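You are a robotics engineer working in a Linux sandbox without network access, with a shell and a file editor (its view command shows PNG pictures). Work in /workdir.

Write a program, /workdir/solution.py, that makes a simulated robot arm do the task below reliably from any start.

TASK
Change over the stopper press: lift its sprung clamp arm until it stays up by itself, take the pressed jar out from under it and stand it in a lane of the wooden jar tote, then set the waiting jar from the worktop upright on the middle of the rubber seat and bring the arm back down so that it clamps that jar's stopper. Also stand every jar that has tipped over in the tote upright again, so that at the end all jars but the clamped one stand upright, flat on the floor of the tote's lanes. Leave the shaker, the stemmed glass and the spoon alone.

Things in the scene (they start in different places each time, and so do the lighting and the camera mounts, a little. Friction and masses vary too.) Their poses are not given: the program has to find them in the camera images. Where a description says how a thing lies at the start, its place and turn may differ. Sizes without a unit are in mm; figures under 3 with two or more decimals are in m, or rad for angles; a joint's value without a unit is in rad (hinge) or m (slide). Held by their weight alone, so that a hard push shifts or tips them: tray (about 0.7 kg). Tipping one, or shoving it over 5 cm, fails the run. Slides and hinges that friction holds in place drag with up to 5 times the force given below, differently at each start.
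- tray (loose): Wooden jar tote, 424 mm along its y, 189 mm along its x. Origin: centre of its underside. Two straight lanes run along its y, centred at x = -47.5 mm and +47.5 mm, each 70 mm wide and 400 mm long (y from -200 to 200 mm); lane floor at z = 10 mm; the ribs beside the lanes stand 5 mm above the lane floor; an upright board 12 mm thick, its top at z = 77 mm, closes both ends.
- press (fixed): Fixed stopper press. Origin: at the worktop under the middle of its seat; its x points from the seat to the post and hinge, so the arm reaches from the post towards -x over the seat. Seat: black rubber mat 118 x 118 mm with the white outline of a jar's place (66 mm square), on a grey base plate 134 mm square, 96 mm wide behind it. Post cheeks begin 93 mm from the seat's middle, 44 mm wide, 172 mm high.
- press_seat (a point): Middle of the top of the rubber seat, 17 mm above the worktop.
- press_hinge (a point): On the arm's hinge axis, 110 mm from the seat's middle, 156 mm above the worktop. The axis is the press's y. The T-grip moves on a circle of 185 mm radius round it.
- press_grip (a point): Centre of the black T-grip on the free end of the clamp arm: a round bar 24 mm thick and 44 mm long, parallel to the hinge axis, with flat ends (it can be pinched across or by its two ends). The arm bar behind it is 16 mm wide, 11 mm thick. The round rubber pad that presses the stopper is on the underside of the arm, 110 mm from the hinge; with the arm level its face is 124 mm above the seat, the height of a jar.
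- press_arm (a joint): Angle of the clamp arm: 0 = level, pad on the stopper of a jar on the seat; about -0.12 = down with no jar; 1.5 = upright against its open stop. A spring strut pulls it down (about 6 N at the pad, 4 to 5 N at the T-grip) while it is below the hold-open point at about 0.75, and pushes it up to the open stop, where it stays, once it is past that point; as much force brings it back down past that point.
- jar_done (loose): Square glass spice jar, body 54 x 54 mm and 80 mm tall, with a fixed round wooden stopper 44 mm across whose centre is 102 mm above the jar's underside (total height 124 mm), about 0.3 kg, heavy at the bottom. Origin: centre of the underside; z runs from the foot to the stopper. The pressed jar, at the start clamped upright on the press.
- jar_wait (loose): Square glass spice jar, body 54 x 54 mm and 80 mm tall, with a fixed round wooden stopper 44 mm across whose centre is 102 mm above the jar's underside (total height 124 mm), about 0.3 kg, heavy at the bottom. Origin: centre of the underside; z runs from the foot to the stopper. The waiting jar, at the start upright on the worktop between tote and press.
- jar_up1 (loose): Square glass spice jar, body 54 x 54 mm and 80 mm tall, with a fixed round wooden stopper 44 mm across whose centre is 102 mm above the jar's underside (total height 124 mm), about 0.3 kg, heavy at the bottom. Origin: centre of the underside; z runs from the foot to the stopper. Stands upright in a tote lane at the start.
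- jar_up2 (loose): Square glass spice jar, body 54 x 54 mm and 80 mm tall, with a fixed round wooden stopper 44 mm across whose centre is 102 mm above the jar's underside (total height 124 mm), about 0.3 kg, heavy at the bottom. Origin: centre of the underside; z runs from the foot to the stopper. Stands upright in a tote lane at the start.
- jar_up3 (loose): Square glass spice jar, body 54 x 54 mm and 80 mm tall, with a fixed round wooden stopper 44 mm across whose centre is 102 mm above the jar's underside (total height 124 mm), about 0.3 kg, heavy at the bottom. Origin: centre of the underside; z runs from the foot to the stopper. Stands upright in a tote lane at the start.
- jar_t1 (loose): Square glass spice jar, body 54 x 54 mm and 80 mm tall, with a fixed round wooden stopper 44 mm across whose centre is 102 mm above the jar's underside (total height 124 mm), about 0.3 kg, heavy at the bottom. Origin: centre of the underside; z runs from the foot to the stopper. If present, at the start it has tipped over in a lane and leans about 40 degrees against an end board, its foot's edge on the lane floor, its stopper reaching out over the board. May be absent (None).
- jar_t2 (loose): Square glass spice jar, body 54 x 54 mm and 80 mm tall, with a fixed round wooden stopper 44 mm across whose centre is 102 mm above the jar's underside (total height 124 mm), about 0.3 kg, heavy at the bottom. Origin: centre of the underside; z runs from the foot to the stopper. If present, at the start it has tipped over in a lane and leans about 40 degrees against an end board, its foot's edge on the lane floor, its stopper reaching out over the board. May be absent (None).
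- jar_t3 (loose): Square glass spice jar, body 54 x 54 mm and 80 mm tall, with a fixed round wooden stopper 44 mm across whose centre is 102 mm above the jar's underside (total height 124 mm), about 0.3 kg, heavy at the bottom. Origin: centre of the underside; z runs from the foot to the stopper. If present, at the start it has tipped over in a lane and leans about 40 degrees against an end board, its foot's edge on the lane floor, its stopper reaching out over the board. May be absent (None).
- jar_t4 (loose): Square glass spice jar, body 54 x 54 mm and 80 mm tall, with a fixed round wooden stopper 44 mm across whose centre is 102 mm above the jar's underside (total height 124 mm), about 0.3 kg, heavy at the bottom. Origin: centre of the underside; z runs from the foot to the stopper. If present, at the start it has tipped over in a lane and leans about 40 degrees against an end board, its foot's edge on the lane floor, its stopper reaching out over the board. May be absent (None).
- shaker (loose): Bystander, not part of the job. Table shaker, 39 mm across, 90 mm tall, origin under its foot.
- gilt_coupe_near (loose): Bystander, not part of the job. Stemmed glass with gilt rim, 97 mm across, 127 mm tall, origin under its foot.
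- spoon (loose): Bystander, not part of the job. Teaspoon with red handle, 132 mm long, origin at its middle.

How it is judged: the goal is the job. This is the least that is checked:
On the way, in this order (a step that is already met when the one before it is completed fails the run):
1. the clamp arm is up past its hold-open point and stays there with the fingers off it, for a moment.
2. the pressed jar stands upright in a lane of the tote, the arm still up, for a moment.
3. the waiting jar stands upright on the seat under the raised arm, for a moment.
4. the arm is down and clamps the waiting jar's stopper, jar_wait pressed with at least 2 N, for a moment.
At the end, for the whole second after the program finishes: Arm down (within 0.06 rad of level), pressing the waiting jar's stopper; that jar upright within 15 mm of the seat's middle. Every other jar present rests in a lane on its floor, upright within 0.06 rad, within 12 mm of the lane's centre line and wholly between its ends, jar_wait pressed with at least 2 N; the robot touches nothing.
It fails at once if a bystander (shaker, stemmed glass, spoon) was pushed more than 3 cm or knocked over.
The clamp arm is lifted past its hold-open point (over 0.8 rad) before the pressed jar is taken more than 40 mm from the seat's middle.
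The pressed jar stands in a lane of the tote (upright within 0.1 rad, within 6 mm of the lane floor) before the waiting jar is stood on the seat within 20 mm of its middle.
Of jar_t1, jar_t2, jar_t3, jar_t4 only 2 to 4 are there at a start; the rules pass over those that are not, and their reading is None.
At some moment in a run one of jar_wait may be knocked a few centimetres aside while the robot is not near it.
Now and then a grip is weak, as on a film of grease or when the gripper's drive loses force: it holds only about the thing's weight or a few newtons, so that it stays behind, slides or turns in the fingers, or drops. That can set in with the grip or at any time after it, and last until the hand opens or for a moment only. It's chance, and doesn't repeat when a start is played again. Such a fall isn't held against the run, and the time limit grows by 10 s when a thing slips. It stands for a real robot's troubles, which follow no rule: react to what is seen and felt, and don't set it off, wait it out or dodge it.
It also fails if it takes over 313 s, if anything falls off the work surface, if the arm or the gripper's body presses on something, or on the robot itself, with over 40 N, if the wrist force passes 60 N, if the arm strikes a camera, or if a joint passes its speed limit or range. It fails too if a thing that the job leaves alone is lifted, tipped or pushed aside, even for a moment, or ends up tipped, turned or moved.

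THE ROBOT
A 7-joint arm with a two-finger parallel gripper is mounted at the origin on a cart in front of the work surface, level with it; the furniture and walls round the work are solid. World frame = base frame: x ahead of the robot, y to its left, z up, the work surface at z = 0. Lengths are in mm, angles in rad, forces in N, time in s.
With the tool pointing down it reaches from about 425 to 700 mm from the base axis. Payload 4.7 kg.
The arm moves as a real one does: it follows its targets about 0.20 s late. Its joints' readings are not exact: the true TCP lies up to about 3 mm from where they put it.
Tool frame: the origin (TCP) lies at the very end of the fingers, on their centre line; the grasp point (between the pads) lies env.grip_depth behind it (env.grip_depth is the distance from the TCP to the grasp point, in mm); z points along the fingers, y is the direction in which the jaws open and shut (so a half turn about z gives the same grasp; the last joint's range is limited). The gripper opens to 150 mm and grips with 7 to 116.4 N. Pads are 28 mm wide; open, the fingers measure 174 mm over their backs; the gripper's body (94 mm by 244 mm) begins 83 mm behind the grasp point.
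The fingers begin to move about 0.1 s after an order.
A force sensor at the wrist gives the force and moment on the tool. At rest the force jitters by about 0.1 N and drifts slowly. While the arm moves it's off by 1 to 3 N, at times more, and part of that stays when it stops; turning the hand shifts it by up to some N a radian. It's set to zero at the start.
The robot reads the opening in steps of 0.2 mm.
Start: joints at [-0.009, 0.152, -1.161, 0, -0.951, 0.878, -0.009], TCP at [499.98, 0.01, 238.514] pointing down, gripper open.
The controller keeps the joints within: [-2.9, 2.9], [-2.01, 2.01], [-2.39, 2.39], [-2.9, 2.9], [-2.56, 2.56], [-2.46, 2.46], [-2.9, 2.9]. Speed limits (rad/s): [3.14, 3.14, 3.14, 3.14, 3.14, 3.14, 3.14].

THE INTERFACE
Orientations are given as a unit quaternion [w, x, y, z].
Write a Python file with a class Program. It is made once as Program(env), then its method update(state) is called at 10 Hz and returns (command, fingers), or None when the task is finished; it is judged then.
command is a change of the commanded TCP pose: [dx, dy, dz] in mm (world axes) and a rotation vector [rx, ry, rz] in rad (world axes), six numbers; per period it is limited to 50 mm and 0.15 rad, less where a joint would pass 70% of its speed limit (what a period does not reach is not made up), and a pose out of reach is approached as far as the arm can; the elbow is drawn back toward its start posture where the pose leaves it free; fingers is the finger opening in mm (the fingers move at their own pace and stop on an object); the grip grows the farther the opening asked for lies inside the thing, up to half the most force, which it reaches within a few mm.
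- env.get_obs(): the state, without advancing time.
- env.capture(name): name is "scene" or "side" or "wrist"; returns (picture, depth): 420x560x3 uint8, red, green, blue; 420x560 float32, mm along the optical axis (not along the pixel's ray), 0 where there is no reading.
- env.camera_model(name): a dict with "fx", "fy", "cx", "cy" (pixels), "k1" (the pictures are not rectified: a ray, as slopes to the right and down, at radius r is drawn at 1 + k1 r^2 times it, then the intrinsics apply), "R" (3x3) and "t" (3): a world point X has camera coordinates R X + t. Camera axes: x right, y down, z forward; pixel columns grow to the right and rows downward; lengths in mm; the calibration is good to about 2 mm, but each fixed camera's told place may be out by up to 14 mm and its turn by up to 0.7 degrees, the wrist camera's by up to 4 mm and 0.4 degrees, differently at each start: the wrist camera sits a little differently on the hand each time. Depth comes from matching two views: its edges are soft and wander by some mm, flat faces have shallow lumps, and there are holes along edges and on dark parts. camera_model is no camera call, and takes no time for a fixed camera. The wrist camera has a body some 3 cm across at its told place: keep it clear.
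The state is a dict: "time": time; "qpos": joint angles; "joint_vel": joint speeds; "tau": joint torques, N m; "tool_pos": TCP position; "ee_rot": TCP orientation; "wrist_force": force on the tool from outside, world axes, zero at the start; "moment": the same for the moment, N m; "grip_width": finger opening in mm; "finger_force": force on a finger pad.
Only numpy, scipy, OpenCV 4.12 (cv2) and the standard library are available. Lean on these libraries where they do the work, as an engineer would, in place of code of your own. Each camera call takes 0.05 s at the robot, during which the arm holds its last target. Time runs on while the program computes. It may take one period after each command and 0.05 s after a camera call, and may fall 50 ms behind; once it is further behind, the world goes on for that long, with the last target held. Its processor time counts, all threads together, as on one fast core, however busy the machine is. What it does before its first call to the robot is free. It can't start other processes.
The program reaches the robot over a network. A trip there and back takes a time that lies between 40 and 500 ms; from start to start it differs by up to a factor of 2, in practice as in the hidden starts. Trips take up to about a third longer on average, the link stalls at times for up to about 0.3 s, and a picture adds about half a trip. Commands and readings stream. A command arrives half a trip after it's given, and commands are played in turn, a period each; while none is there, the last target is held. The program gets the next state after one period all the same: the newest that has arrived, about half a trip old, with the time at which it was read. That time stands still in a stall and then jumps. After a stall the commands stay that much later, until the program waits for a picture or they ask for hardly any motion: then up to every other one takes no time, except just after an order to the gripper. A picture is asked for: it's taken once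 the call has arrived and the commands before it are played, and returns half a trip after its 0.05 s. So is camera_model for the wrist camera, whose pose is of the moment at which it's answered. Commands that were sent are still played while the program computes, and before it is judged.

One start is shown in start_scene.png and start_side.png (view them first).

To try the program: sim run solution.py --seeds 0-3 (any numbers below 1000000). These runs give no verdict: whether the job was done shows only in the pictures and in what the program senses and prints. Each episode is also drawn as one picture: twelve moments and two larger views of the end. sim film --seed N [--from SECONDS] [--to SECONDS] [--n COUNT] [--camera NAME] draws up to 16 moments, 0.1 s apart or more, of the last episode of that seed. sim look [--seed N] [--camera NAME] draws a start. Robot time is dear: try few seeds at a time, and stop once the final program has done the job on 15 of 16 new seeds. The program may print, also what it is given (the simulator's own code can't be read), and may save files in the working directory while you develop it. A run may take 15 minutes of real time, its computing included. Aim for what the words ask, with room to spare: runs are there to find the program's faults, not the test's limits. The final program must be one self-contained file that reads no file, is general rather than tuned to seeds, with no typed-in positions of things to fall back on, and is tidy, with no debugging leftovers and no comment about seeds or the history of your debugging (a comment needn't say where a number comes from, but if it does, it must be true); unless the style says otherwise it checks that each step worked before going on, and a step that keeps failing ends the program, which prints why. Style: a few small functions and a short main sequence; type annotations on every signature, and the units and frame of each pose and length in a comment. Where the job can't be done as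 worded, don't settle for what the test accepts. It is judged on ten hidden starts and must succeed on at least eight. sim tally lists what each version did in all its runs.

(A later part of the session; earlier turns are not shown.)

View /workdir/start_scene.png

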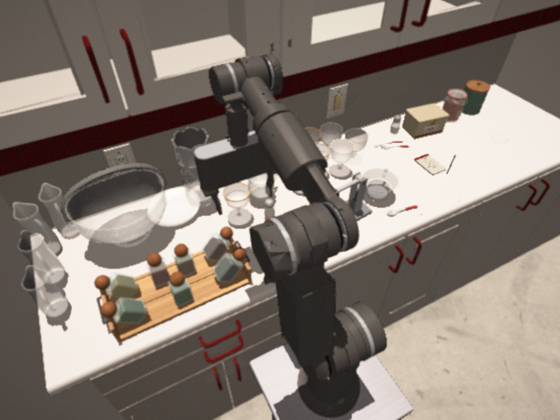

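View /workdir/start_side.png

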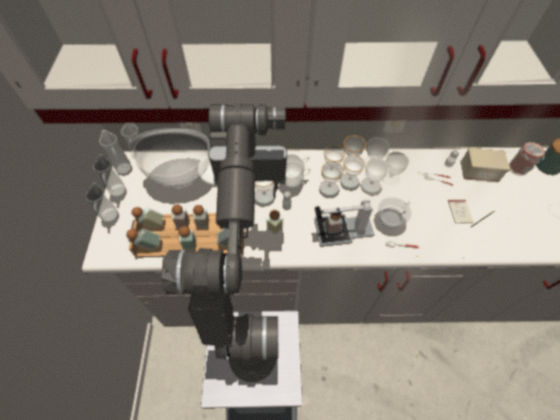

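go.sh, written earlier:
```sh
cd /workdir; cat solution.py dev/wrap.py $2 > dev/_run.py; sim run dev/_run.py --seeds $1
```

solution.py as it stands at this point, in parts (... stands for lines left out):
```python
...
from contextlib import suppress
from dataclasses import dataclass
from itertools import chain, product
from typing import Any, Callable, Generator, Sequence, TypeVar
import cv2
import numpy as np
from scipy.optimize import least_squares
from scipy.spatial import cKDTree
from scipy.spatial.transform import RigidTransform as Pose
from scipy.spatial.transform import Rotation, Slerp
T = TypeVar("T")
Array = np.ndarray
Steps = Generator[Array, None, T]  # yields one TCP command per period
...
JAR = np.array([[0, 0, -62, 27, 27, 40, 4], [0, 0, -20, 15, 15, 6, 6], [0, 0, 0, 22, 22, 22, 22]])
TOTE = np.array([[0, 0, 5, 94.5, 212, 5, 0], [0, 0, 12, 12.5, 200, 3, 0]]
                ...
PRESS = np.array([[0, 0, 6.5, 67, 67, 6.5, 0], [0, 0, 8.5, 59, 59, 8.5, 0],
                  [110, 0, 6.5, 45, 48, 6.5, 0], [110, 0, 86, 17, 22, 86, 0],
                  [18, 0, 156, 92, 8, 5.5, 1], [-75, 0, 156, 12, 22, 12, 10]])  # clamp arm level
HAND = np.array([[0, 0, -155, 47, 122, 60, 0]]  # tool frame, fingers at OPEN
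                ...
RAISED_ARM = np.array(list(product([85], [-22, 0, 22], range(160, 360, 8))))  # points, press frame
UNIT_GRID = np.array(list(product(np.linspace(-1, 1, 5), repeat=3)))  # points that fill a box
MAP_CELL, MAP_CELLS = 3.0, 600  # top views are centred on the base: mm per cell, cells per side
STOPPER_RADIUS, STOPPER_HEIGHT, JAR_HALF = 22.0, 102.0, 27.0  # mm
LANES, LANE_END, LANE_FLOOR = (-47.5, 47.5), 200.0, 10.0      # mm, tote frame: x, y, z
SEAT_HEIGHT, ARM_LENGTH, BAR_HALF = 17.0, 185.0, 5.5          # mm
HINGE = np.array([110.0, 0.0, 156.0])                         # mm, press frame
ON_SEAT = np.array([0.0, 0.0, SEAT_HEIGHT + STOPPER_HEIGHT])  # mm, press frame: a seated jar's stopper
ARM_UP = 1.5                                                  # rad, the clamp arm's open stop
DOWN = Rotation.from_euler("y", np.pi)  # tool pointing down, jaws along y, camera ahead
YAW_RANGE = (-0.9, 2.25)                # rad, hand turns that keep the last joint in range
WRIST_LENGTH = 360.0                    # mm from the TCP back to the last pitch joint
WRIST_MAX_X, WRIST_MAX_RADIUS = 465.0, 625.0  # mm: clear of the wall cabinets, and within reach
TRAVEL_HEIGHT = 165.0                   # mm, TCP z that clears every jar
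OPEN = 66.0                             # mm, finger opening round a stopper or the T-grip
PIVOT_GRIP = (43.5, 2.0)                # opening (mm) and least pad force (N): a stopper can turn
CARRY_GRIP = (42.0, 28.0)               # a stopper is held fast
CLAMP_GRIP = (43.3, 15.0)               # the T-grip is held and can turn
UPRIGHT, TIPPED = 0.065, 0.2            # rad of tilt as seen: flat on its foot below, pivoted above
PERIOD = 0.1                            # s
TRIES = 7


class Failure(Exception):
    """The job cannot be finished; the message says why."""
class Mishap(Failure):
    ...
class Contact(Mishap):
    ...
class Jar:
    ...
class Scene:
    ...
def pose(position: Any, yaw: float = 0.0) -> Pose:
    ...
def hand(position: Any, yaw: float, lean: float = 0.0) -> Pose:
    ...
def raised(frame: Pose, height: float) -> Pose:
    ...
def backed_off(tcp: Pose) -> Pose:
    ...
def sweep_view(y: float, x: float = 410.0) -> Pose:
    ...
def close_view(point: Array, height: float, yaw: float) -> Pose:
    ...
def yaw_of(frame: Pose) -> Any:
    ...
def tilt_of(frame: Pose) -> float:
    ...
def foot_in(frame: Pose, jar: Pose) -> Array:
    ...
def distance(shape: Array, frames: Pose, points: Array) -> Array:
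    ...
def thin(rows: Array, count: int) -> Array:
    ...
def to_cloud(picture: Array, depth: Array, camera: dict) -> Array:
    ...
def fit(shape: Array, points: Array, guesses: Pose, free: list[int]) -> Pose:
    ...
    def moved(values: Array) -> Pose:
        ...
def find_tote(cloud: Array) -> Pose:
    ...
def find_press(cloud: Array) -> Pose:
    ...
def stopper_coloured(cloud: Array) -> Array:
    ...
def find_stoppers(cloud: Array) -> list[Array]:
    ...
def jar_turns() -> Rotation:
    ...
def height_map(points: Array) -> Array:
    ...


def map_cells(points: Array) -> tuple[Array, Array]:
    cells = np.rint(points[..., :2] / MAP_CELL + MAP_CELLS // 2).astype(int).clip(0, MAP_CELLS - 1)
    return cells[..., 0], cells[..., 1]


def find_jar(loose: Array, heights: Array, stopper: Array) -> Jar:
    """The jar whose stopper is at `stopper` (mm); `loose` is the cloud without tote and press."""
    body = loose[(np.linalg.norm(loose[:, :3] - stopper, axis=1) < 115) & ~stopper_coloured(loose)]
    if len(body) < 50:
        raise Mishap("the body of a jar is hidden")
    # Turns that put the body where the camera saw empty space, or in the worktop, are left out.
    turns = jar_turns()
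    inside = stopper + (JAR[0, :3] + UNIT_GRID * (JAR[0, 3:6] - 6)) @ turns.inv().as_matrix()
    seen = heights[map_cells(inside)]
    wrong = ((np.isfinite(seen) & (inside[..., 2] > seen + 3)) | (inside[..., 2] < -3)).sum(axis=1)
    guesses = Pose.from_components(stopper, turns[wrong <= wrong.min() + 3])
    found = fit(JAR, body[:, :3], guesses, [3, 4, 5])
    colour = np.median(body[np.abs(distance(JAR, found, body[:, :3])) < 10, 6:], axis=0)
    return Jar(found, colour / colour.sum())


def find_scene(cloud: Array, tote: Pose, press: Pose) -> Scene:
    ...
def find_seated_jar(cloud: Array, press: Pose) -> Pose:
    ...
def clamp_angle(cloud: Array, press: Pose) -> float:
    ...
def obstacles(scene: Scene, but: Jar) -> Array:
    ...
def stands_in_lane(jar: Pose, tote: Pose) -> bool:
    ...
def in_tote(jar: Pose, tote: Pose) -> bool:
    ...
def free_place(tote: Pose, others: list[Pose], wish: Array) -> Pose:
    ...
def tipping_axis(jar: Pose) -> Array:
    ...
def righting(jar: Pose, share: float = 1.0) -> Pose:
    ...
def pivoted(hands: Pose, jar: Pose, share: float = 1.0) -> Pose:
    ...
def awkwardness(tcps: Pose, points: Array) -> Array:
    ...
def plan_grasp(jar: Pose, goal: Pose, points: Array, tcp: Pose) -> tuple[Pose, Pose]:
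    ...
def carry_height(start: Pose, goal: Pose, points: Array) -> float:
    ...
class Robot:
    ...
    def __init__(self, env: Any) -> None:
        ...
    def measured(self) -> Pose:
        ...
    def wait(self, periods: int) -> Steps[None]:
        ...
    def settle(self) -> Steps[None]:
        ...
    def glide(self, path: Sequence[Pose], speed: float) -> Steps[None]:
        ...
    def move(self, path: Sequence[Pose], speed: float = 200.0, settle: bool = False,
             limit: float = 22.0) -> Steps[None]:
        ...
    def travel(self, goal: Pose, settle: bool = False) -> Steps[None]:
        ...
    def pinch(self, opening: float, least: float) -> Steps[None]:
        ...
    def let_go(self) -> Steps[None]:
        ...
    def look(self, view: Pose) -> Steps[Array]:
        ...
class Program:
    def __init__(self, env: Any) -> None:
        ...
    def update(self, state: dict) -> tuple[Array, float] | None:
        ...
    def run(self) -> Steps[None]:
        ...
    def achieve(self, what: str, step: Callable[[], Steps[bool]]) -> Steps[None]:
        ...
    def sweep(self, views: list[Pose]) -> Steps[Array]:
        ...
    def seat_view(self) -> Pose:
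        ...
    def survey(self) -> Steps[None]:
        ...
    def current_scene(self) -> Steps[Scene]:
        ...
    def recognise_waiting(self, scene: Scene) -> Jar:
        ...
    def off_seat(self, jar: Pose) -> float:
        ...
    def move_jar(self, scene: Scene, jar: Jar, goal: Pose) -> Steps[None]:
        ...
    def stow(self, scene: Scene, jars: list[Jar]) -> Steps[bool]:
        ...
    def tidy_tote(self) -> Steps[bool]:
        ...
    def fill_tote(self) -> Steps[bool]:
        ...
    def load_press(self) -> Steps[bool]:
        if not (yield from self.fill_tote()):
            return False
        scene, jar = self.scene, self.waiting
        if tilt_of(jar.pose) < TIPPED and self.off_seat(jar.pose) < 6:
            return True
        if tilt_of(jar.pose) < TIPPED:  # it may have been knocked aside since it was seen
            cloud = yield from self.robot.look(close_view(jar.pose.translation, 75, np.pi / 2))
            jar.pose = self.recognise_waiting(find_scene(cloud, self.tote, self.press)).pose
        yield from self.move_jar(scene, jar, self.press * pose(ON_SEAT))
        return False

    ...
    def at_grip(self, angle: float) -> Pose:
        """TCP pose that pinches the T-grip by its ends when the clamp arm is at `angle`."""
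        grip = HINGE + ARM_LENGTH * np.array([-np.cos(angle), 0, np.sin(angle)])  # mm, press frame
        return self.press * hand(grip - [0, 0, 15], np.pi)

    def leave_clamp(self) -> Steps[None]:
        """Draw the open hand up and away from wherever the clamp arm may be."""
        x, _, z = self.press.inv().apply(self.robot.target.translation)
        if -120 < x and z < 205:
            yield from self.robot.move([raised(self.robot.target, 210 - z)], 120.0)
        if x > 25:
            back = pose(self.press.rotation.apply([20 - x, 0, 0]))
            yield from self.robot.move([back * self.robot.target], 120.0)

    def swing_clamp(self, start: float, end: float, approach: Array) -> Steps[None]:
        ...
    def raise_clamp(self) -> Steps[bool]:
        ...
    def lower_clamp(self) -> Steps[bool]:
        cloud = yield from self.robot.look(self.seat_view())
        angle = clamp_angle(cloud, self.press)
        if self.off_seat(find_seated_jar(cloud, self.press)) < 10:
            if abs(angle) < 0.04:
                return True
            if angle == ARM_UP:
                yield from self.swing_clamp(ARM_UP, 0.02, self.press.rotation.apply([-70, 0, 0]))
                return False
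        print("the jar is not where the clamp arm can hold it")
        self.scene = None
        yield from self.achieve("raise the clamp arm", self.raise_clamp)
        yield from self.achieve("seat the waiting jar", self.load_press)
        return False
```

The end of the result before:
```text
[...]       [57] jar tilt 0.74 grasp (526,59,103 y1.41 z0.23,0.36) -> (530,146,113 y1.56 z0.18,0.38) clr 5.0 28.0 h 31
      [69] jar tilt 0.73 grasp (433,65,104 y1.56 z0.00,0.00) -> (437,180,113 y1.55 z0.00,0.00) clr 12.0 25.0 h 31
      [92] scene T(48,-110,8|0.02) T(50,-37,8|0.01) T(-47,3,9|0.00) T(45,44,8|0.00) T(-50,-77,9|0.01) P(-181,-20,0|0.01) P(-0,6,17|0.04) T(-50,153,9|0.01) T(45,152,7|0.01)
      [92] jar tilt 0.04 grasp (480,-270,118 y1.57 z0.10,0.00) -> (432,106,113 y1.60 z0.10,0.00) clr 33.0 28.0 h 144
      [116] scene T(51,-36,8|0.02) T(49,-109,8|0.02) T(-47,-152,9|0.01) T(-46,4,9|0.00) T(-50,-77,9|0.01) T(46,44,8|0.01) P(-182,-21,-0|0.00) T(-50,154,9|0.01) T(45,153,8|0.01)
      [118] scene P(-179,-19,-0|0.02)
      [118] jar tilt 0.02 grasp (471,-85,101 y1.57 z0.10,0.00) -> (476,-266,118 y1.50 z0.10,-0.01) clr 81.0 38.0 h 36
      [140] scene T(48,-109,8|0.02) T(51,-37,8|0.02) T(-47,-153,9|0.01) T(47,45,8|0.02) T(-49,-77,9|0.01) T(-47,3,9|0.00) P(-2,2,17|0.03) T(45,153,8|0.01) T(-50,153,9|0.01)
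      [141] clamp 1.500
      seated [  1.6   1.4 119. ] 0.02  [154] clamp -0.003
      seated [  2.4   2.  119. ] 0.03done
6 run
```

```bash
cd /workdir; cat > dev/t4.py <<'E'
import sys;sys.path.insert(0,'.')
exec(open('dev/v.py').read())
import solution as S
from solution import *
# valance edges from the fixed cameras
for j in range(-6,0):
    V=load('p3',j)[1]
    for (rgb,d),m,_ in V[:2]:
        r=rgb.astype(float);red=(r[...,0]>2.2*r[...,1])&(r[...,0]>25)
        P=cloud(np.ones_like(d),m);o=-m['R'].T@m['t'];ray=P-o;Q=o+ray*((626-o[0])/ray[...,0])[...,None]
        k=red&(Q[...,2]>380)&(Q[...,2]<570)&(abs(Q[...,1]+330)<150)
        print(np.percentile(Q[k,2],[1,99]).round(),end=' ')
print()
def level(c,rot):
    t=c[(abs(c[:,2])<7)&(c[:,5]>.95)]
    if len(t)<500: return c
    A=np.c_[t[:,:2],np.ones(len(t))];k=np.ones(len(t),bool)
    for _ in range(3):
        w=np.linalg.lstsq(A[k],t[k,2],rcond=None)[0];k=abs(A@w-t[:,2])<1.5
    c=c.copy();c[:,2]-=c[:,:2]@w[:2]+w[2];c[:,:2]+=np.outer(c[:,2],w[:2])*-1*0;W.append(w[:2])
    return c
import glob
res={}
for fn in [f[6:-4] for f in sorted(glob.glob('dev/r_*.pkl'))]:
  tote,press,out=scans(fn);W=[]
  for t,V in out:
    if len(V)<5: continue
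    for lv in (0,1):
      C=np.vstack([level(v[2],0) if lv else v[2] for v in V]);to=find_tote(C);s=find_scene(C,to,press)
      high=C[C[:,2]>20];loose=high[(distance(TOTE,to,high[:,:3])>4)&(distance(PRESS,press,high[:,:3])>4)]
      for j in s.jars:
        if tilt_of(j.pose)>.2 or not in_tote(j.pose,to):continue
        b=loose[abs(distance(JAR,j.pose,loose[:,:3]))<6]
        g=Pose.concatenate([j.pose])
        nb=j.pose.rotation.inv().apply(b[:,3:6]);flat=(abs(nb).max(1)>.95)&~stopper_coloured(b)
        alt={'base':j.pose,'free':fit(JAR,b[:,:3],g,[0,1,2,3,4,5]),'flatfix':fit(JAR,b[flat,:3],g,[3,4,5]),'flatfree':fit(JAR,b[flat,:3],g,[0,1,2,3,4,5])}
        for n,p in alt.items():
            res.setdefault((lv,n),[]).append([*(to.inv()*p).rotation.apply([0,0,1])[:2],tilt_of(p),to.inv().apply(p.translation)[2]-112])
  print(fn,np.round(W[:5],4).tolist())
for k,v in res.items():
    v=np.array(v);print(k,len(v),'mean',v.mean(0).round(3),'sd',v.std(0).round(3),'max',v.max(0).round(3))
E
OMP_NUM_THREADS=1 python3 dev/t4.py
```

```text
[479. 525.] [446. 506.] [474. 520.] [467. 526.] [457. 488.] [463. 522.] [466. 514.] [470. 530.] [479. 526.] [480. 536.] 
Traceback (most recent call last):
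  File "/workdir/dev/t4.py", line 12, in <module>
    print(np.percentile(Q[k,2],[1,99]).round(),end=' ')
          ~~~~~~~~~~~~~^^^^^^^^^^^^^^^
IndexError: index -1 is out of bounds for axis 0 with size 0
```

```bash
cd /workdir; sed -i 's/for j in range(-6,0):/for j in ():/' dev/t4.py; OMP_NUM_THREADS=1 python3 dev/t4.py
```

```text

215633899 [[-0.0047, 0.0068], [-0.0063, 0.0054], [-0.008, 0.0032], [-0.0079, 0.0006], [-0.0073, -0.0018]]
216420400 [[0.0011, 0.0044], [-0.0003, 0.003], [-0.0017, 0.0009], [-0.0018, -0.0018], [-0.0017, -0.0041]]
216420478 [[-0.0073, 0.0037], [-0.009, 0.0021], [-0.0102, 0.0], [-0.0102, -0.0026], [-0.0102, -0.005]]
216420654 [[-0.0041, 0.003], [-0.0058, 0.0017], [-0.0072, -0.0005], [-0.0071, -0.0034], [-0.0068, -0.0054]]
216420810 [[-0.003, 0.0088], [-0.0046, 0.0074], [-0.0061, 0.0051], [-0.0065, 0.0025], [-0.0057, 0.0003]]
216455547 [[-0.0042, 0.0001], [-0.006, -0.0013], [-0.0074, -0.0034], [-0.0073, -0.0061], [-0.0071, -0.0085]]
216571196 [[-0.004, 0.0094], [-0.0057, 0.0079], [-0.0072, 0.0059], [-0.0069, 0.0031], [-0.0065, 0.0008]]
(0, 'base') 167 mean [ 0.    -0.013  0.022 -0.544] sd [0.016 0.014 0.012 0.82 ] max [0.039 0.02  0.064 5.084]
(0, 'free') 167 mean [ 0.    -0.01   0.019 -0.493] sd [0.015 0.011 0.01  0.787] max [0.039 0.019 0.047 5.148]
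(0, 'flatfix') 167 mean [ 0.006 -0.01   0.022 -0.544] sd [0.015 0.016 0.012 0.82 ] max [0.048 0.03  0.075 5.084]
(0, 'flatfree') 167 mean [ 0.008 -0.001  0.022 -0.375] sd [0.015 0.021 0.016 0.845] max [0.05  0.049 0.098 5.426]
(1, 'base') 167 mean [-0.005 -0.014  0.022 -0.383] sd [0.014 0.013 0.012 0.601] max [0.033 0.017 0.063 4.632]
(1, 'free') 167 mean [-0.005 -0.012  0.018 -0.398] sd [0.013 0.011 0.01  0.579] max [0.034 0.016 0.048 4.675]
(1, 'flatfix') 167 mean [ 0.002 -0.011  0.02  -0.383] sd [0.014 0.015 0.012 0.601] max [0.041 0.023 0.068 4.632]
(1, 'flatfree') 167 mean [ 0.002 -0.003  0.02  -0.404] sd [0.014 0.019 0.014 0.614] max [0.046 0.057 0.085 4.868]
```

```bash
cd /workdir; python3 - <<'E'
s=open('solution.py').read()
def rep(a,b):
    global s
    assert s.count(a)==1,(a,s.count(a));s=s.replace(a,b)
rep('''    found = fit(JAR, body[:, :3], guesses, [3, 4, 5])
    colour = np.median(body[np.abs(distance(JAR, found, body[:, :3])) < 10, 6:], axis=0)
    return Jar(found, colour / colour.sum())''','''    rough = fit(JAR, body[:, :3], guesses, [3, 4, 5])
    own = near[np.abs(distance(JAR, rough, near[:, :3])) < 6]
    fine = fit(JAR, own[:, :3], Pose.concatenate([rough]), [0, 1, 2, 3, 4, 5])
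    colour = np.median(own[~stopper_coloured(own), 6:], axis=0)
    return Jar(Pose.from_components(stopper, fine.rotation), colour / colour.sum())''')
rep('''    body = loose[(np.linalg.norm(loose[:, :3] - stopper, axis=1) < 115) & ~stopper_coloured(loose)]
''','''    near = loose[np.linalg.norm(loose[:, :3] - stopper, axis=1) < 115]
    body = near[~stopper_coloured(near)]
''')
rep("= 0.065, 0.2 ","= 0.07, 0.2  ")
rep('''        """TCP pose that pinches the T-grip by its ends when the clamp arm is at `angle`."""''','''        """TCP pose that pinches the T-grip by its ends when the clamp arm is at `angle`.

        The hand leans away from the post as the arm rises, to stay under the wall cabinets.
        """''')
rep("self.press * hand(grip - [0, 0, 15], np.pi)","self.press * hand(grip, np.pi, 0.6 * max(angle, 0)) * pose([0, 0, 15])")
rep("pose(self.press.rotation.apply([20 - x, 0, 0]))","pose(self.press.rotation.apply([20 - x, 0, (20 - x) / 2]))")
rep("apply([-70, 0, 0])","apply([-70, 0, -35])")
open('solution.py','w').write(s)
E
cat > dev/t5.py <<'E'
import sys;sys.path.insert(0,'.')
exec(open('dev/v.py').read())
from solution import *
import glob
def yw(a,b): return round(float((yaw_of(a)-yaw_of(b)+np.pi/4)%(np.pi/2)-np.pi/4),2)
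ims=[]
print(hand([0,0,0],np.pi,.5).rotation.apply([0,0,1]))
for fn in [f[6:-4] for f in sorted(glob.glob('dev/r_2164*.pkl'))]:
  tote,press,out=scans(fn)
  for t,V in out:
    C=np.vstack([v[2] for v in V]);s=find_scene(C,tote,press)
    print(round(t),len(V),[yw(j.pose,tote) for j in s.jars if in_tote(j.pose,tote) and tilt_of(j.pose)<.2],[(round(foot_in(press,j.pose)[0]),yw(j.pose,press),round(tilt_of(j.pose),2)) for j in s.jars if not in_tote(j.pose,tote)])
  if len(out)>4:
    C=np.vstack([v[2] for v in out[-3][1]]);ims.append(top(C[:,:3],np.clip(C[:,6:]*220,0,255).astype(np.uint8),np.ones(len(C),bool),res=1,rad=2,xr=(320,620),yr=(-420,500),zmax=240)[0])
cv2.imwrite('m.png',sheet(ims,2))
E
OMP_NUM_THREADS=1 python3 dev/t5.py
```

View /workdir/m.png

```text
[ 4.79425539e-01 -5.87126951e-17 -8.77582562e-01]
12 5 [-0.01, -0.01, 0.03] [(-160, 0.03, 0.02)]
18 1 [] []
12 5 [0.08, -0.02, 0.04] [(-223, -0.12, 0.02)]
20 1 [] []
32 1 [] [(2, -0.09, 0.03)]
94 5 [0.05, 0.05, -0.06, -0.03, 0.04, -0.05, 0.06] [(2, -0.05, 0.02), (-247, -0.1, 0.06)]
119 5 [0.05, 0.03, 0.01, -0.08, -0.05, 0.05, -0.03, 0.07] [(-247, -0.11, 0.07)]
122 1 [0.11] [(-250, -0.1, 0.04)]
145 5 [0.07, 0.06, -0.03, -0.07, -0.04, 0.05, -0.02, 0.06] [(3, 0.02, 0.03)]
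146 1 [] [(3, 0.03, 0.04)]
159 1 [] []
12 5 [-0.0, -0.0, -0.06] [(-260, -0.11, 0.05)]
19 1 [] []
31 1 [] [(-3, -0.09, 0.05)]
70 5 [0.02, 0.03, -0.06, -0.02, 0.07] [(-295, -0.11, 0.02), (-2, -0.09, 0.05)]
93 5 [0.01, 0.01, -0.05, 0.03, -0.05, 0.07] [(-295, -0.13, 0.02)]
95 1 [0.17] [(-294, -0.01, 0.03)]
118 5 [0.03, 0.33, -0.05, -0.0, -0.05, 0.06] [(6, -0.12, 0.05)]
119 1 [] [(3, -0.1, 0.03)]
131 1 [] []
11 5 [0.04, 0.06, 0.02] [(-198, 0.58, 0.02)]
18 1 [] []
30 1 [] [(1, -0.08, 0.04)]
78 5 [0.07, 0.02, 0.05, 0.01, -0.0, -0.03] [(-254, 0.55, 0.04), (0, -0.03, 0.03)]
101 5 [0.05, 0.03, -0.0, -0.01, 0.05, -0.01, 0.01] [(-255, 0.51, 0.04)]
104 1 [0.0] [(-255, 0.54, 0.03)]
126 5 [0.02, 0.03, 0.0, -0.03, 0.03, 0.0, -0.01] [(2, 0.0, 0.04)]
128 1 [] [(2, -0.02, 0.02)]
140 1 [] []
12 5 [0.04, 0.01, -0.0] [(-171, 0.48, 0.0)]
20 1 [] []
32 1 [] [(2, 0.12, 0.01)]
71 5 [0.02, 0.0, 0.02, -0.02, 0.03] [(-204, 0.49, 0.02), (3, 0.02, 0.01)]
95 5 [-0.0, 0.03, 0.02, 0.0, -0.04, 0.06] [(-205, 0.51, 0.01)]
97 1 [-0.02] [(-205, 0.66, 0.02)]
120 5 [0.02, 0.03, 0.03, 0.02, -0.02, 0.03] [(1, -0.16, 0.01)]
121 1 [] [(1, -0.12, 0.02)]
134 1 [] []
```

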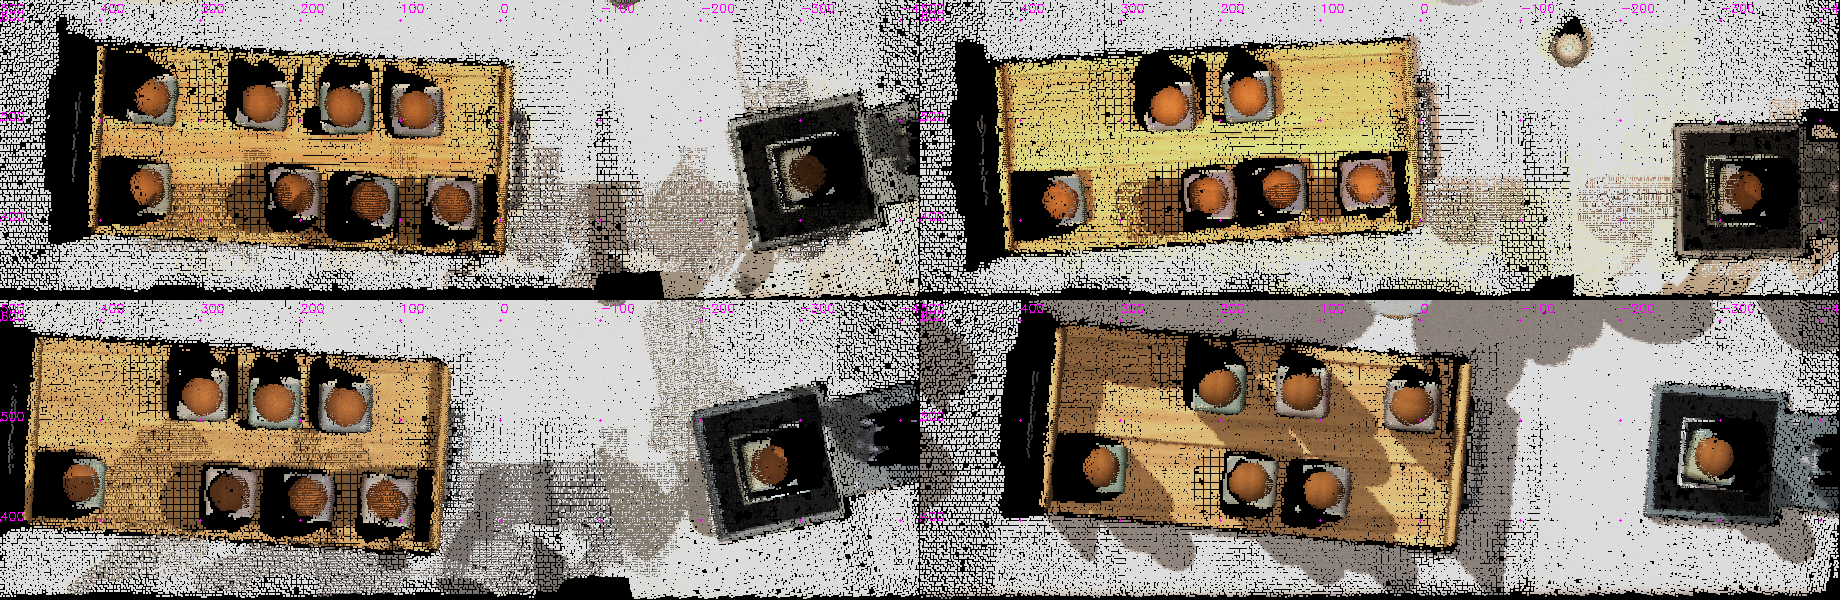

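```bash
cd /workdir; python3 - <<'E'
s=open('solution.py').read()
def rep(a,b):
    global s
    assert s.count(a)==1,(a,s.count(a));s=s.replace(a,b)
rep('''    colour = np.median(own[~stopper_coloured(own), 6:], axis=0)
''','''    if tilt_of(fine) < TIPPED:
        fine = squared_up(fine, own[:, :3])
    colour = np.median(own[~stopper_coloured(own), 6:], axis=0)
''')
rep('''def find_jar(''','''def squared_up(jar: Pose, points: Array) -> Pose:
    """`jar` spun about its axis to the tightest square round its `points` (mm).

    Seen from above, a standing jar shows too little of its sides for `fit` to settle its spin.
    """
    local = jar.inv().apply(points)
    flat = local[local[:, 2] < -18, :2] @ [1, 1j]
    spins = np.radians(np.arange(-20, 21))
    spun = flat * np.exp(-1j * spins)[:, None]
    spread = (np.maximum(np.abs(spun.real), np.abs(spun.imag)) ** 10).sum(axis=1)
    return jar * pose([0, 0, 0], spins[spread.argmin()])


def find_jar(''')
open('solution.py','w').write(s)
E
OMP_NUM_THREADS=1 python3 dev/t5.py | grep -v '\[\] \[\]'
```

```text
[ 4.79425539e-01 -5.87126951e-17 -8.77582562e-01]
12 5 [0.02, 0.04, 0.01] [(-160, 0.15, 0.02)]
12 5 [0.1, 0.02, -0.03] [(-223, -0.14, 0.02)]
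32 1 [] [(2, -0.06, 0.03)]
94 5 [0.1, 0.09, -0.08, -0.01, -0.03, -0.02, 0.06] [(2, -0.04, 0.02), (-247, -0.05, 0.06)]
119 5 [0.12, 0.08, -0.04, -0.13, 0.0, -0.04, -0.01, 0.07] [(-247, -0.04, 0.07)]
122 1 [-0.03] [(-250, -0.05, 0.04)]
145 5 [0.07, 0.11, -0.05, -0.13, 0.01, -0.05, -0.0, 0.08] [(3, 0.05, 0.03)]
146 1 [] [(3, 0.01, 0.04)]
12 5 [0.05, 0.03, -0.09] [(-260, -0.05, 0.05)]
31 1 [] [(-3, -0.1, 0.05)]
70 5 [0.05, 0.05, 0.05, 0.04, 0.03] [(-295, -0.04, 0.02), (-2, -0.09, 0.05)]
93 5 [0.06, -0.01, 0.06, 0.01, 0.02, 0.07] [(-295, -0.02, 0.02)]
95 1 [-0.0] [(-294, 0.04, 0.03)]
118 5 [0.06, -0.02, 0.06, -0.02, 0.03, 0.06] [(6, -0.12, 0.05)]
119 1 [] [(3, -0.12, 0.03)]
11 5 [0.06, 0.09, -0.02] [(-198, 0.54, 0.02)]
30 1 [] [(1, -0.04, 0.04)]
78 5 [0.09, 0.06, 0.07, -0.06, -0.04, -0.04] [(-254, 0.54, 0.04), (0, -0.03, 0.03)]
101 5 [0.07, 0.06, -0.0, -0.06, 0.08, -0.07, 0.01] [(-255, 0.5, 0.04)]
104 1 [-0.01] [(-255, 0.54, 0.03)]
126 5 [0.05, 0.07, -0.03, -0.04, 0.06, -0.07, -0.01] [(2, 0.02, 0.04)]
128 1 [] [(2, -0.05, 0.02)]
12 5 [0.06, 0.06, -0.07] [(-171, 0.5, 0.0)]
32 1 [] [(2, -0.02, 0.01)]
71 5 [0.06, -0.07, 0.07, -0.07, -0.01] [(-204, 0.45, 0.02), (3, -0.03, 0.01)]
95 5 [-0.02, 0.07, 0.06, -0.05, -0.07, 0.03] [(-205, 0.47, 0.01)]
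97 1 [-0.03] [(-205, 0.71, 0.02)]
120 5 [-0.01, 0.07, 0.09, -0.05, -0.03, 0.01] [(1, -0.19, 0.01)]
121 1 [] [(1, -0.17, 0.02)]
```

```bash
cd /workdir; python3 - <<'E'
s=open('solution.py').read()
def rep(a,b):
    global s
    assert s.count(a)==1,(a,s.count(a));s=s.replace(a,b)
rep('''    if tilt_of(fine) < TIPPED:
        fine = squared_up(fine, own[:, :3])
''','')
a=s.index('def squared_up(');b=s.index('def find_jar(');s=s[:a]+s[b:]
a=s.index("        if tilt_of(jar.pose) < TIPPED:  # it may");b=s.index("        yield from self.move_jar(scene, jar, self.press")
s=s[:a]+'''        stopper = jar.pose.translation
        cloud = yield from self.robot.look(close_view(stopper, 180 - stopper[2], np.pi / 2))
        if all(np.linalg.norm(centre - stopper) > 7 for centre in find_stoppers(cloud)):
            raise Mishap("the waiting jar has been knocked aside")
'''+s[b:]
open('solution.py','w').write(s)
E
mkdir -p dev/old; mv dev/r_* dev/old; sh dev/go.sh 9,13-17 2>&1 | cut -c1-220 | grep -v drawn
```

```text
seed 9: ran (132.12 s, 1.25 s of it while the program computed)
  peaks (forces smoothed over 0.04 s; joint_speed as a share of its limit): {'wrist_N': 15.04, 'joint_speed': 0.49}
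  printed:
    /workdir/dev/r_216980908.pkl
      [15] scene T(49,-36,10|0.03) T(48,-126,28|0.76) T(53,46,9|0.03) P(-160,-1,-0|0.02) T(-49,2,10|0.01) T(48,126,26|0.71)
      cam [ 0.8 -0.8 -1.8] tote (477,221,0 y0.06 z0.00,0.00) press (479,-250,-0 y-1.32 z0.00,0.00)
      [18] clamp -0.001
      [32] clamp 1.500
      [32] jar tilt 0.71 grasp (513,416,103 y1.64 z0.20,0.01) -> (515,378,112 y1.53 z0.15,0.00) clr 7.0 33.0 h 30
      [45] jar tilt 0.76 grasp (533,28,102 y1.66 z0.20,-0.38) -> (531,115,112 y1.79 z0.16,-0.37) clr 6.0 33.0 h 30
      [69] scene T(49,-108,10|0.02) T(48,-36,9|0.02) T(-50,3,10|0.01) T(52,45,9|0.02) P(-3,0,17|0.02) P(-131,-48,0|0.04) T(49,154,9|0.02)
      [69] jar tilt 0.02 grasp (477,-245,119 y1.57 z0.10,0.00) -> (439,64,112 y1.50 z0.10,-0.01) clr 35.0 28.0 h 141
      [93] scene T(-48,-153,10|0.01) T(49,-107,10|0.03) T(48,-36,9|0.02) T(-49,3,9|0.00) T(52,46,9|0.02) T(49,154,9|0.03) P(-130,-48,-0|0.03)
      [95] jar tilt 0.03 grasp (403,-133,102 y1.57 z0.10,0.00) -> (479,-250,119 y1.50 z0.10,-0.01) clr 118.0 27.0 h 37
      [116] scene T(49,-107,10|0.02) T(48,-36,9|0.02) T(-47,-154,10|0.01) T(-49,3,10|0.00) T(52,46,9|0.02) P(2,-1,17|0.02) T(49,153,9|0.01)
      [118] clamp 1.500
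      seated [-1.00e-01  1.90e+00  1.19e+02] -0.0  [130] clamp -0.001
      seated [ -0.4   1.8 119. ] 0.0done
seed 13: ran (173.96 s, 1.91 s of it while the program computed)
  peaks (forces smoothed over 0.04 s; joint_speed as a share of its limit): {'wrist_N': 28.49, 'joint_speed': 0.57}
  printed:
    /workdir/dev/r_216981403.pkl
      [15] scene T(47,-37,9|0.01) T(51,-126,27|0.73) P(-169,3,-0|0.02) T(-50,-122,29|0.83) T(50,45,9|0.01) T(-48,-6,9|0.01) T(-48,121,29|0.83) T(51,121,28|0.84)
      cam [ 0.7 -2.2 -4.2] tote (476,222,-0 y-0.05 z0.00,0.00) press (461,-220,-0 y-1.70 z0.00,0.00)
      [19] clamp -0.004
      [33] clamp 1.500
      [33] jar tilt 0.84 grasp (533,416,97 y1.52 z0.20,0.19) -> (530,371,112 y1.37 z0.14,0.18) clr 2.0 22.0 h 30
      [47] jar tilt 0.83 grasp (441,419,97 y1.48 z0.02,0.20) -> (436,376,112 y1.50 z0.01,0.20) clr 10.0 25.0 h 30
      [58] jar tilt 0.83 grasp (419,27,98 y1.56 z-0.00,-0.20) -> (425,146,112 y1.54 z-0.01,-0.20) clr 10.0 25.0 h 30
      [70] jar tilt 0.73 grasp (515,25,103 y1.41 z0.23,0.36) -> (518,110,112 y1.57 z0.17,0.38) clr 6.0 26.0 h 30
      [94] scene T(50,-110,9|0.02) P(-128,24,-0|0.02) T(51,46,9|0.02) T(47,-37,9|0.02) T(-47,-77,9|0.01) T(-49,-5,9|0.01) T(47,151,8|0.01) T(-48,151,8|0.01) P(4,3,16|0.01)
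      [94] jar tilt 0.01 grasp (464,-224,118 y1.57 z0.00,0.00) -> (422,69,112 y1.52 z0.00,0.00) clr 30.0 28.0 h 142
    put the pressed jar in the tote: it slipped out of the fingers
         [98.2] let_go cmd 42.0 w 42.0 ff 0.0 at [ 464. -224.  146.]
      [111] scene T(50,-111,9|0.02) P(-129,24,-0|0.02) T(48,-37,9|0.02) T(51,46,9|0.02) T(-47,-77,9|0.01) T(-48,-5,9|0.01) T(-48,152,9|0.01) T(49,151,8|0.02) P(3,3,17|0.01)
      [111] jar tilt 0.01 grasp (462,-224,118 y1.57 z0.00,0.00) -> (422,69,112 y1.55 z0.00,0.00) clr 31.0 27.0 h 142
      [135] scene T(50,-110,9|0.02) P(-129,24,-0|0.01) T(-48,-153,10|0.01) T(48,-37,9|0.02) T(50,46,9|0.01) T(-48,-75,9|0.02) T(-49,-5,9|0.02) T(-48,152,8|0.01) T(49,152,8|0.02)
      [137] jar tilt 0.01 grasp (500,-95,101 y1.57 z0.10,0.00) -> (461,-220,119 y1.48 z0.10,-0.01) clr 83.0 37.0 h 37
      [158] scene T(49,-111,9|0.01) T(-47,-153,10|0.01) T(-47,-75,9|0.02) T(48,-36,9|0.02) T(50,46,9|0.01) T(-48,-5,9|0.01) T(49,152,8|0.02) P(-0,1,17|0.02) T(-48,152,9|0.01)
      [159] clamp 1.500
      seated [  1.4   1.8 119. ] -0.0  [172] clamp -0.004
      seated [  1.9   1.4 119. ] -0.03done
seed 14: ran (167.33 s, 1.77 s of it while the program computed)
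  peaks (forces smoothed over 0.04 s; joint_speed as a share of its limit): {'wrist_N': 14.95, 'joint_speed': 0.53}
  printed:
    /workdir/dev/r_216981413.pkl
      [14] scene T(49,-127,27|0.73) T(48,-36,8|0.01) T(51,32,8|0.02) T(-48,-125,28|0.77) P(-149,-56,2|0.01) T(-49,1,9|0.01) T(-46,121,29|0.83) T(52,121,28|0.83)
      cam [ 2.7  0.1 -4.1] tote (463,226,1 y0.08 z0.00,0.00) press (498,-253,-1 y-1.40 z0.00,0.00)
    raise the clamp arm: the hand met resistance
         [17.1] let_go cmd 4.0 w 3.9 ff 0.0 at [500. -53. 229.]
      [20] clamp -0.003
      [33] clamp 1.500
      [46] scene T(49,-127,27|0.74) T(48,-36,8|0.01) T(-47,-125,28|0.78) T(-52,1,9|0.03) T(50,33,8|0.01) P(-2,2,16|0.02) P(-103,-52,1|0.00) T(-55,120,29|0.83) T(51,120,28|0.83)
      [46] jar tilt 0.83 grasp (399,417,98 y1.58 z-0.00,0.00) -> (404,374,113 y1.60 z-0.00,0.00) clr 10.0 25.0 h 31
      [59] jar tilt 0.83 grasp (497,424,97 y1.68 z0.10,0.01) -> (499,381,113 y1.57 z0.07,0.00) clr 4.0 23.0 h 31
      [70] jar tilt 0.78 grasp (433,27,101 y1.67 z-0.00,0.00) -> (422,146,113 y1.67 z0.00,0.00) clr 11.0 29.0 h 31
      [83] jar tilt 0.74 grasp (524,35,103 y1.69 z0.22,-0.37) -> (519,120,113 y1.81 z0.17,-0.37) clr 7.0 23.0 h 31
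      [106] scene T(48,-107,8|0.02) T(47,-37,8|0.00) T(51,33,8|0.02) T(-49,-74,9|0.02) T(-52,2,9|0.03) P(-2,1,16|0.01) T(-47,151,9|0.01) T(48,151,8|0.01) P(-104,-53,1|0.01)
      [106] jar tilt 0.01 grasp (498,-251,117 y1.57 z0.10,0.00) -> (428,69,113 y1.62 z0.10,0.01) clr 35.0 29.0 h 144
      [129] scene T(-48,-154,9|0.01) T(48,-106,8|0.01) T(47,-36,8|0.01) T(-50,-73,9|0.03) T(50,33,8|0.02) T(-52,3,9|0.03) T(-46,152,9|0.00) T(48,151,8|0.01) P(-103,-52,1|0.00)
      [131] jar tilt 0.00 grasp (429,-160,102 y1.31 z0.10,-0.03) -> (498,-253,118 y1.67 z0.10,0.01) clr 98.0 36.0 h 36
      [152] scene T(-49,-154,9|0.02) T(46,-36,8|0.01) T(47,-106,8|0.02) T(-51,1,9|0.02) T(50,33,8|0.02) T(48,151,9|0.01) P(-1,-1,17|0.01) T(-47,151,9|0.00) T(-49,-73,9|0.02)
      [153] clamp 1.500
      seated [  0.8   0.6 119. ] 0.03  [166] clamp -0.004
      seated [  0.4   1.  119. ] 0.06done
seed 15: ran (161.64 s, 1.41 s of it while the program computed)
  peaks (forces smoothed over 0.04 s; joint_speed as a share of its limit): {'wrist_N': 19.83, 'joint_speed': 0.58}
  printed:
    /workdir/dev/r_216981101.pkl
      [15] scene T(48,-127,26|0.74) T(47,-35,8|0.02) T(52,43,8|0.02) P(-264,47,-0|0.03) T(-53,-127,29|0.75) T(-48,-3,10|0.02) T(-44,125,27|0.73) T(50,122,26|0.77)
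      cam [ 2.1  4.4 -2.5] tote (482,282,1 y-0.09 z0.00,0.00) press (409,-328,1 y-1.57 z0.00,0.00)
      [20] clamp -0.003
      [32] clamp 1.500
      [32] jar tilt 0.73 grasp (452,478,104 y1.52 z0.01,0.20) -> (448,439,113 y1.49 z0.02,0.20) clr 16.0 24.0 h 31
      [46] jar tilt 0.77 grasp (545,470,101 y1.44 z0.22,0.37) -> (542,431,113 y1.32 z0.17,0.37) clr 6.0 20.0 h 31
      [57] jar tilt 0.75 grasp (415,91,105 y1.53 z0.00,0.00) -> (427,206,113 y1.52 z0.00,0.00) clr 12.0 28.0 h 31
      [69] jar tilt 0.74 grasp (511,82,102 y1.39 z0.24,0.36) -> (519,168,113 y1.54 z0.18,0.38) clr 3.0 25.0 h 31
      [94] scene T(48,-107,9|0.01) T(48,-37,8|0.01) T(52,43,8|0.01) T(-49,-77,10|0.02) P(-0,1,17|0.04) P(-249,-29,0|0.02) T(-48,-3,10|0.01) T(-50,154,9|0.03) T(48,155,8|0.01)
      [94] jar tilt 0.04 grasp (414,-327,120 y1.83 z-0.00,0.00) -> (421,131,113 y1.60 z-0.00,0.00) clr 29.0 27.0 h 145
      [119] scene T(48,-107,9|0.01) T(-48,-154,10|0.01) T(49,-36,9|0.01) T(52,44,8|0.01) T(-50,-78,11|0.03) P(-248,-30,0|0.02) T(-51,154,10|0.04) T(-49,-4,10|0.02) T(48,155,8|0.02)
      [122] jar tilt 0.02 grasp (382,-80,103 y2.09 z-0.00,0.00) -> (409,-328,120 y1.48 z0.00,0.00) clr 110.0 36.0 h 38
      [146] scene T(48,-107,9|0.01) T(-49,-154,10|0.03) T(49,-36,9|0.00) T(51,43,8|0.01) T(-49,-78,11|0.03) P(-1,-5,17|0.05) T(-51,154,10|0.03) T(-48,-3,10|0.02) T(48,155,8|0.01)
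      [147] clamp 1.500
      seated [ -0.2   1.3 119. ] -0.04  [160] clamp -0.003
      seated [-1.00e-01 -3.90e+00  1.19e+02] -0.04done
seed 16: ran (130.77 s, 1.23 s of it while the program computed)
  peaks (forces smoothed over 0.04 s; joint_speed as a share of its limit): {'wrist_N': 15.06, 'joint_speed': 0.5}
  printed:
    /workdir/dev/r_217115576.pkl
      [15] scene T(52,-43,8|0.01) P(-158,73,-0|0.00) T(47,38,8|0.01) T(-47,-5,9|0.01) T(52,124,25|0.72) T(-43,123,27|0.75)
      cam [ 3.3  1.  -4.4] tote (467,262,0 y-0.03 z0.00,0.00) press (416,-239,0 y-1.37 z0.00,0.00)
      [18] clamp -0.005
      [31] clamp 1.500
      [31] jar tilt 0.72 grasp (523,452,102 y1.53 z0.20,0.19) -> (519,415,112 y1.39 z0.15,0.18) clr 8.0 21.0 h 30
      [45] jar tilt 0.75 grasp (427,456,102 y1.59 z-0.00,0.00) -> (424,418,112 y1.56 z0.00,0.00) clr 12.0 25.0 h 30
      [68] scene T(52,-43,8|0.01) T(-46,-5,9|0.00) T(47,37,8|0.01) P(-157,72,-0|0.01) T(-49,154,8|0.02) P(-4,1,16|0.03) T(48,154,7|0.01)
      [68] jar tilt 0.03 grasp (418,-234,119 y1.83 z-0.00,0.00) -> (415,109,112 y1.54 z0.00,0.00) clr 41.0 40.0 h 144
      [91] scene T(52,-43,8|0.01) T(-48,-154,10|0.01) T(48,38,8|0.01) T(-47,-5,9|0.02) P(-157,73,-0|0.02) T(-49,153,9|0.02) T(49,154,8|0.02)
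      [93] jar tilt 0.02 grasp (456,-69,102 y2.09 z-0.00,0.00) -> (416,-239,119 y1.58 z-0.00,0.00) clr 79.0 32.0 h 37
      [115] scene T(52,-43,8|0.01) T(-49,-154,10|0.02) T(47,37,8|0.01) T(-47,-5,9|0.01) P(1,-2,16|0.02) T(-49,153,9|0.02) T(48,154,8|0.01)
      [116] clamp 1.500
      seated [  3.    2.5 119. ] -0.06  [129] clamp -0.006
      seated [  2.9   2.3 119. ] -0.06done
seed 17: ran (169.67 s, 1.56 s of it while the program computed)
  peaks (forces smoothed over 0.04 s; joint_speed as a share of its limit): {'wrist_N': 23.28, 'joint_speed': 0.54}
  printed:
    /workdir/dev/r_217163749.pkl
      [16] scene T(47,-39,9|0.03) T(52,43,9|0.01) T(-44,-122,29|0.82) T(-48,2,10|0.02) P(-133,-27,0|0.04) T(-51,126,27|0.72) T(49,121,28|0.83)
      cam [-1.1  1.4 -3.6] tote (474,166,0 y-0.02 z0.00,0.00) press (450,-257,0 y-1.46 z0.00,0.00)
      [19] clamp -0.001
    raise the clamp arm: the hand met resistance
      [28] clamp -0.002
      [41] clamp 1.500
      [54] scene T(48,-37,9|0.03) T(52,45,9|0.02) T(-45,-120,30|0.83) P(1,-3,17|0.00) P(-106,-60,0|0.02) T(-46,4,9|0.02) T(-46,127,26|0.72) T(48,122,27|0.83)
      [54] jar tilt 0.72 grasp (432,360,104 y1.58 z-0.00,0.00) -> (432,319,113 y1.57 z0.00,0.00) clr 15.0 22.0 h 31
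         [63.0] let_go cmd 42.0 w 43.1 ff 20.3 at [434. 285.  99.]
         [64.5] let_go cmd 42.0 w 43.4 ff 13.4 at [433. 286.  99.]
      [70] jar tilt 0.83 grasp (527,360,97 y1.53 z0.20,0.19) -> (527,315,113 y1.40 z0.13,0.19) clr 1.0 21.0 h 31
      [81] jar tilt 0.83 grasp (425,-30,99 y1.54 z-0.01,-0.20) -> (426,93,113 y1.56 z-0.00,-0.20) clr 8.0 25.0 h 31
      [106] scene T(-49,-70,10|0.03) T(47,-38,9|0.02) T(52,44,9|0.02) T(-47,3,9|0.01) P(-105,-60,0|0.03) P(2,-4,17|0.01) T(-47,154,9|0.00) T(50,149,8|0.02)
      [106] jar tilt 0.01 grasp (447,-258,119 y1.57 z0.00,0.00) -> (423,12,113 y1.42 z0.00,0.00) clr 34.0 37.0 h 141
      [129] scene T(-48,-155,10|0.01) T(53,44,9|0.02) T(-47,-71,10|0.01) T(48,-39,9|0.02) T(-47,3,10|0.02) P(-106,-60,0|0.02) T(-46,154,9|0.01) T(52,149,8|0.02)
      [131] jar tilt 0.02 grasp (380,-157,102 y2.09 z-0.00,0.00) -> (450,-257,119 y1.35 z0.00,0.00) clr 76.0 26.0 h 37
      [153] scene T(48,-38,9|0.02) T(-48,-154,10|0.01) T(53,44,9|0.02) T(-47,-71,10|0.01) T(-47,3,10|0.01) T(-47,155,9|0.01) P(1,0,17|0.01) T(52,150,8|0.02)
      [155] clamp 1.500
      seated [  0.5   2.4 119. ] -0.03  [168] clamp -0.001
      seated [  0.8   2.7 119. ] -0.01done
6 run
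```

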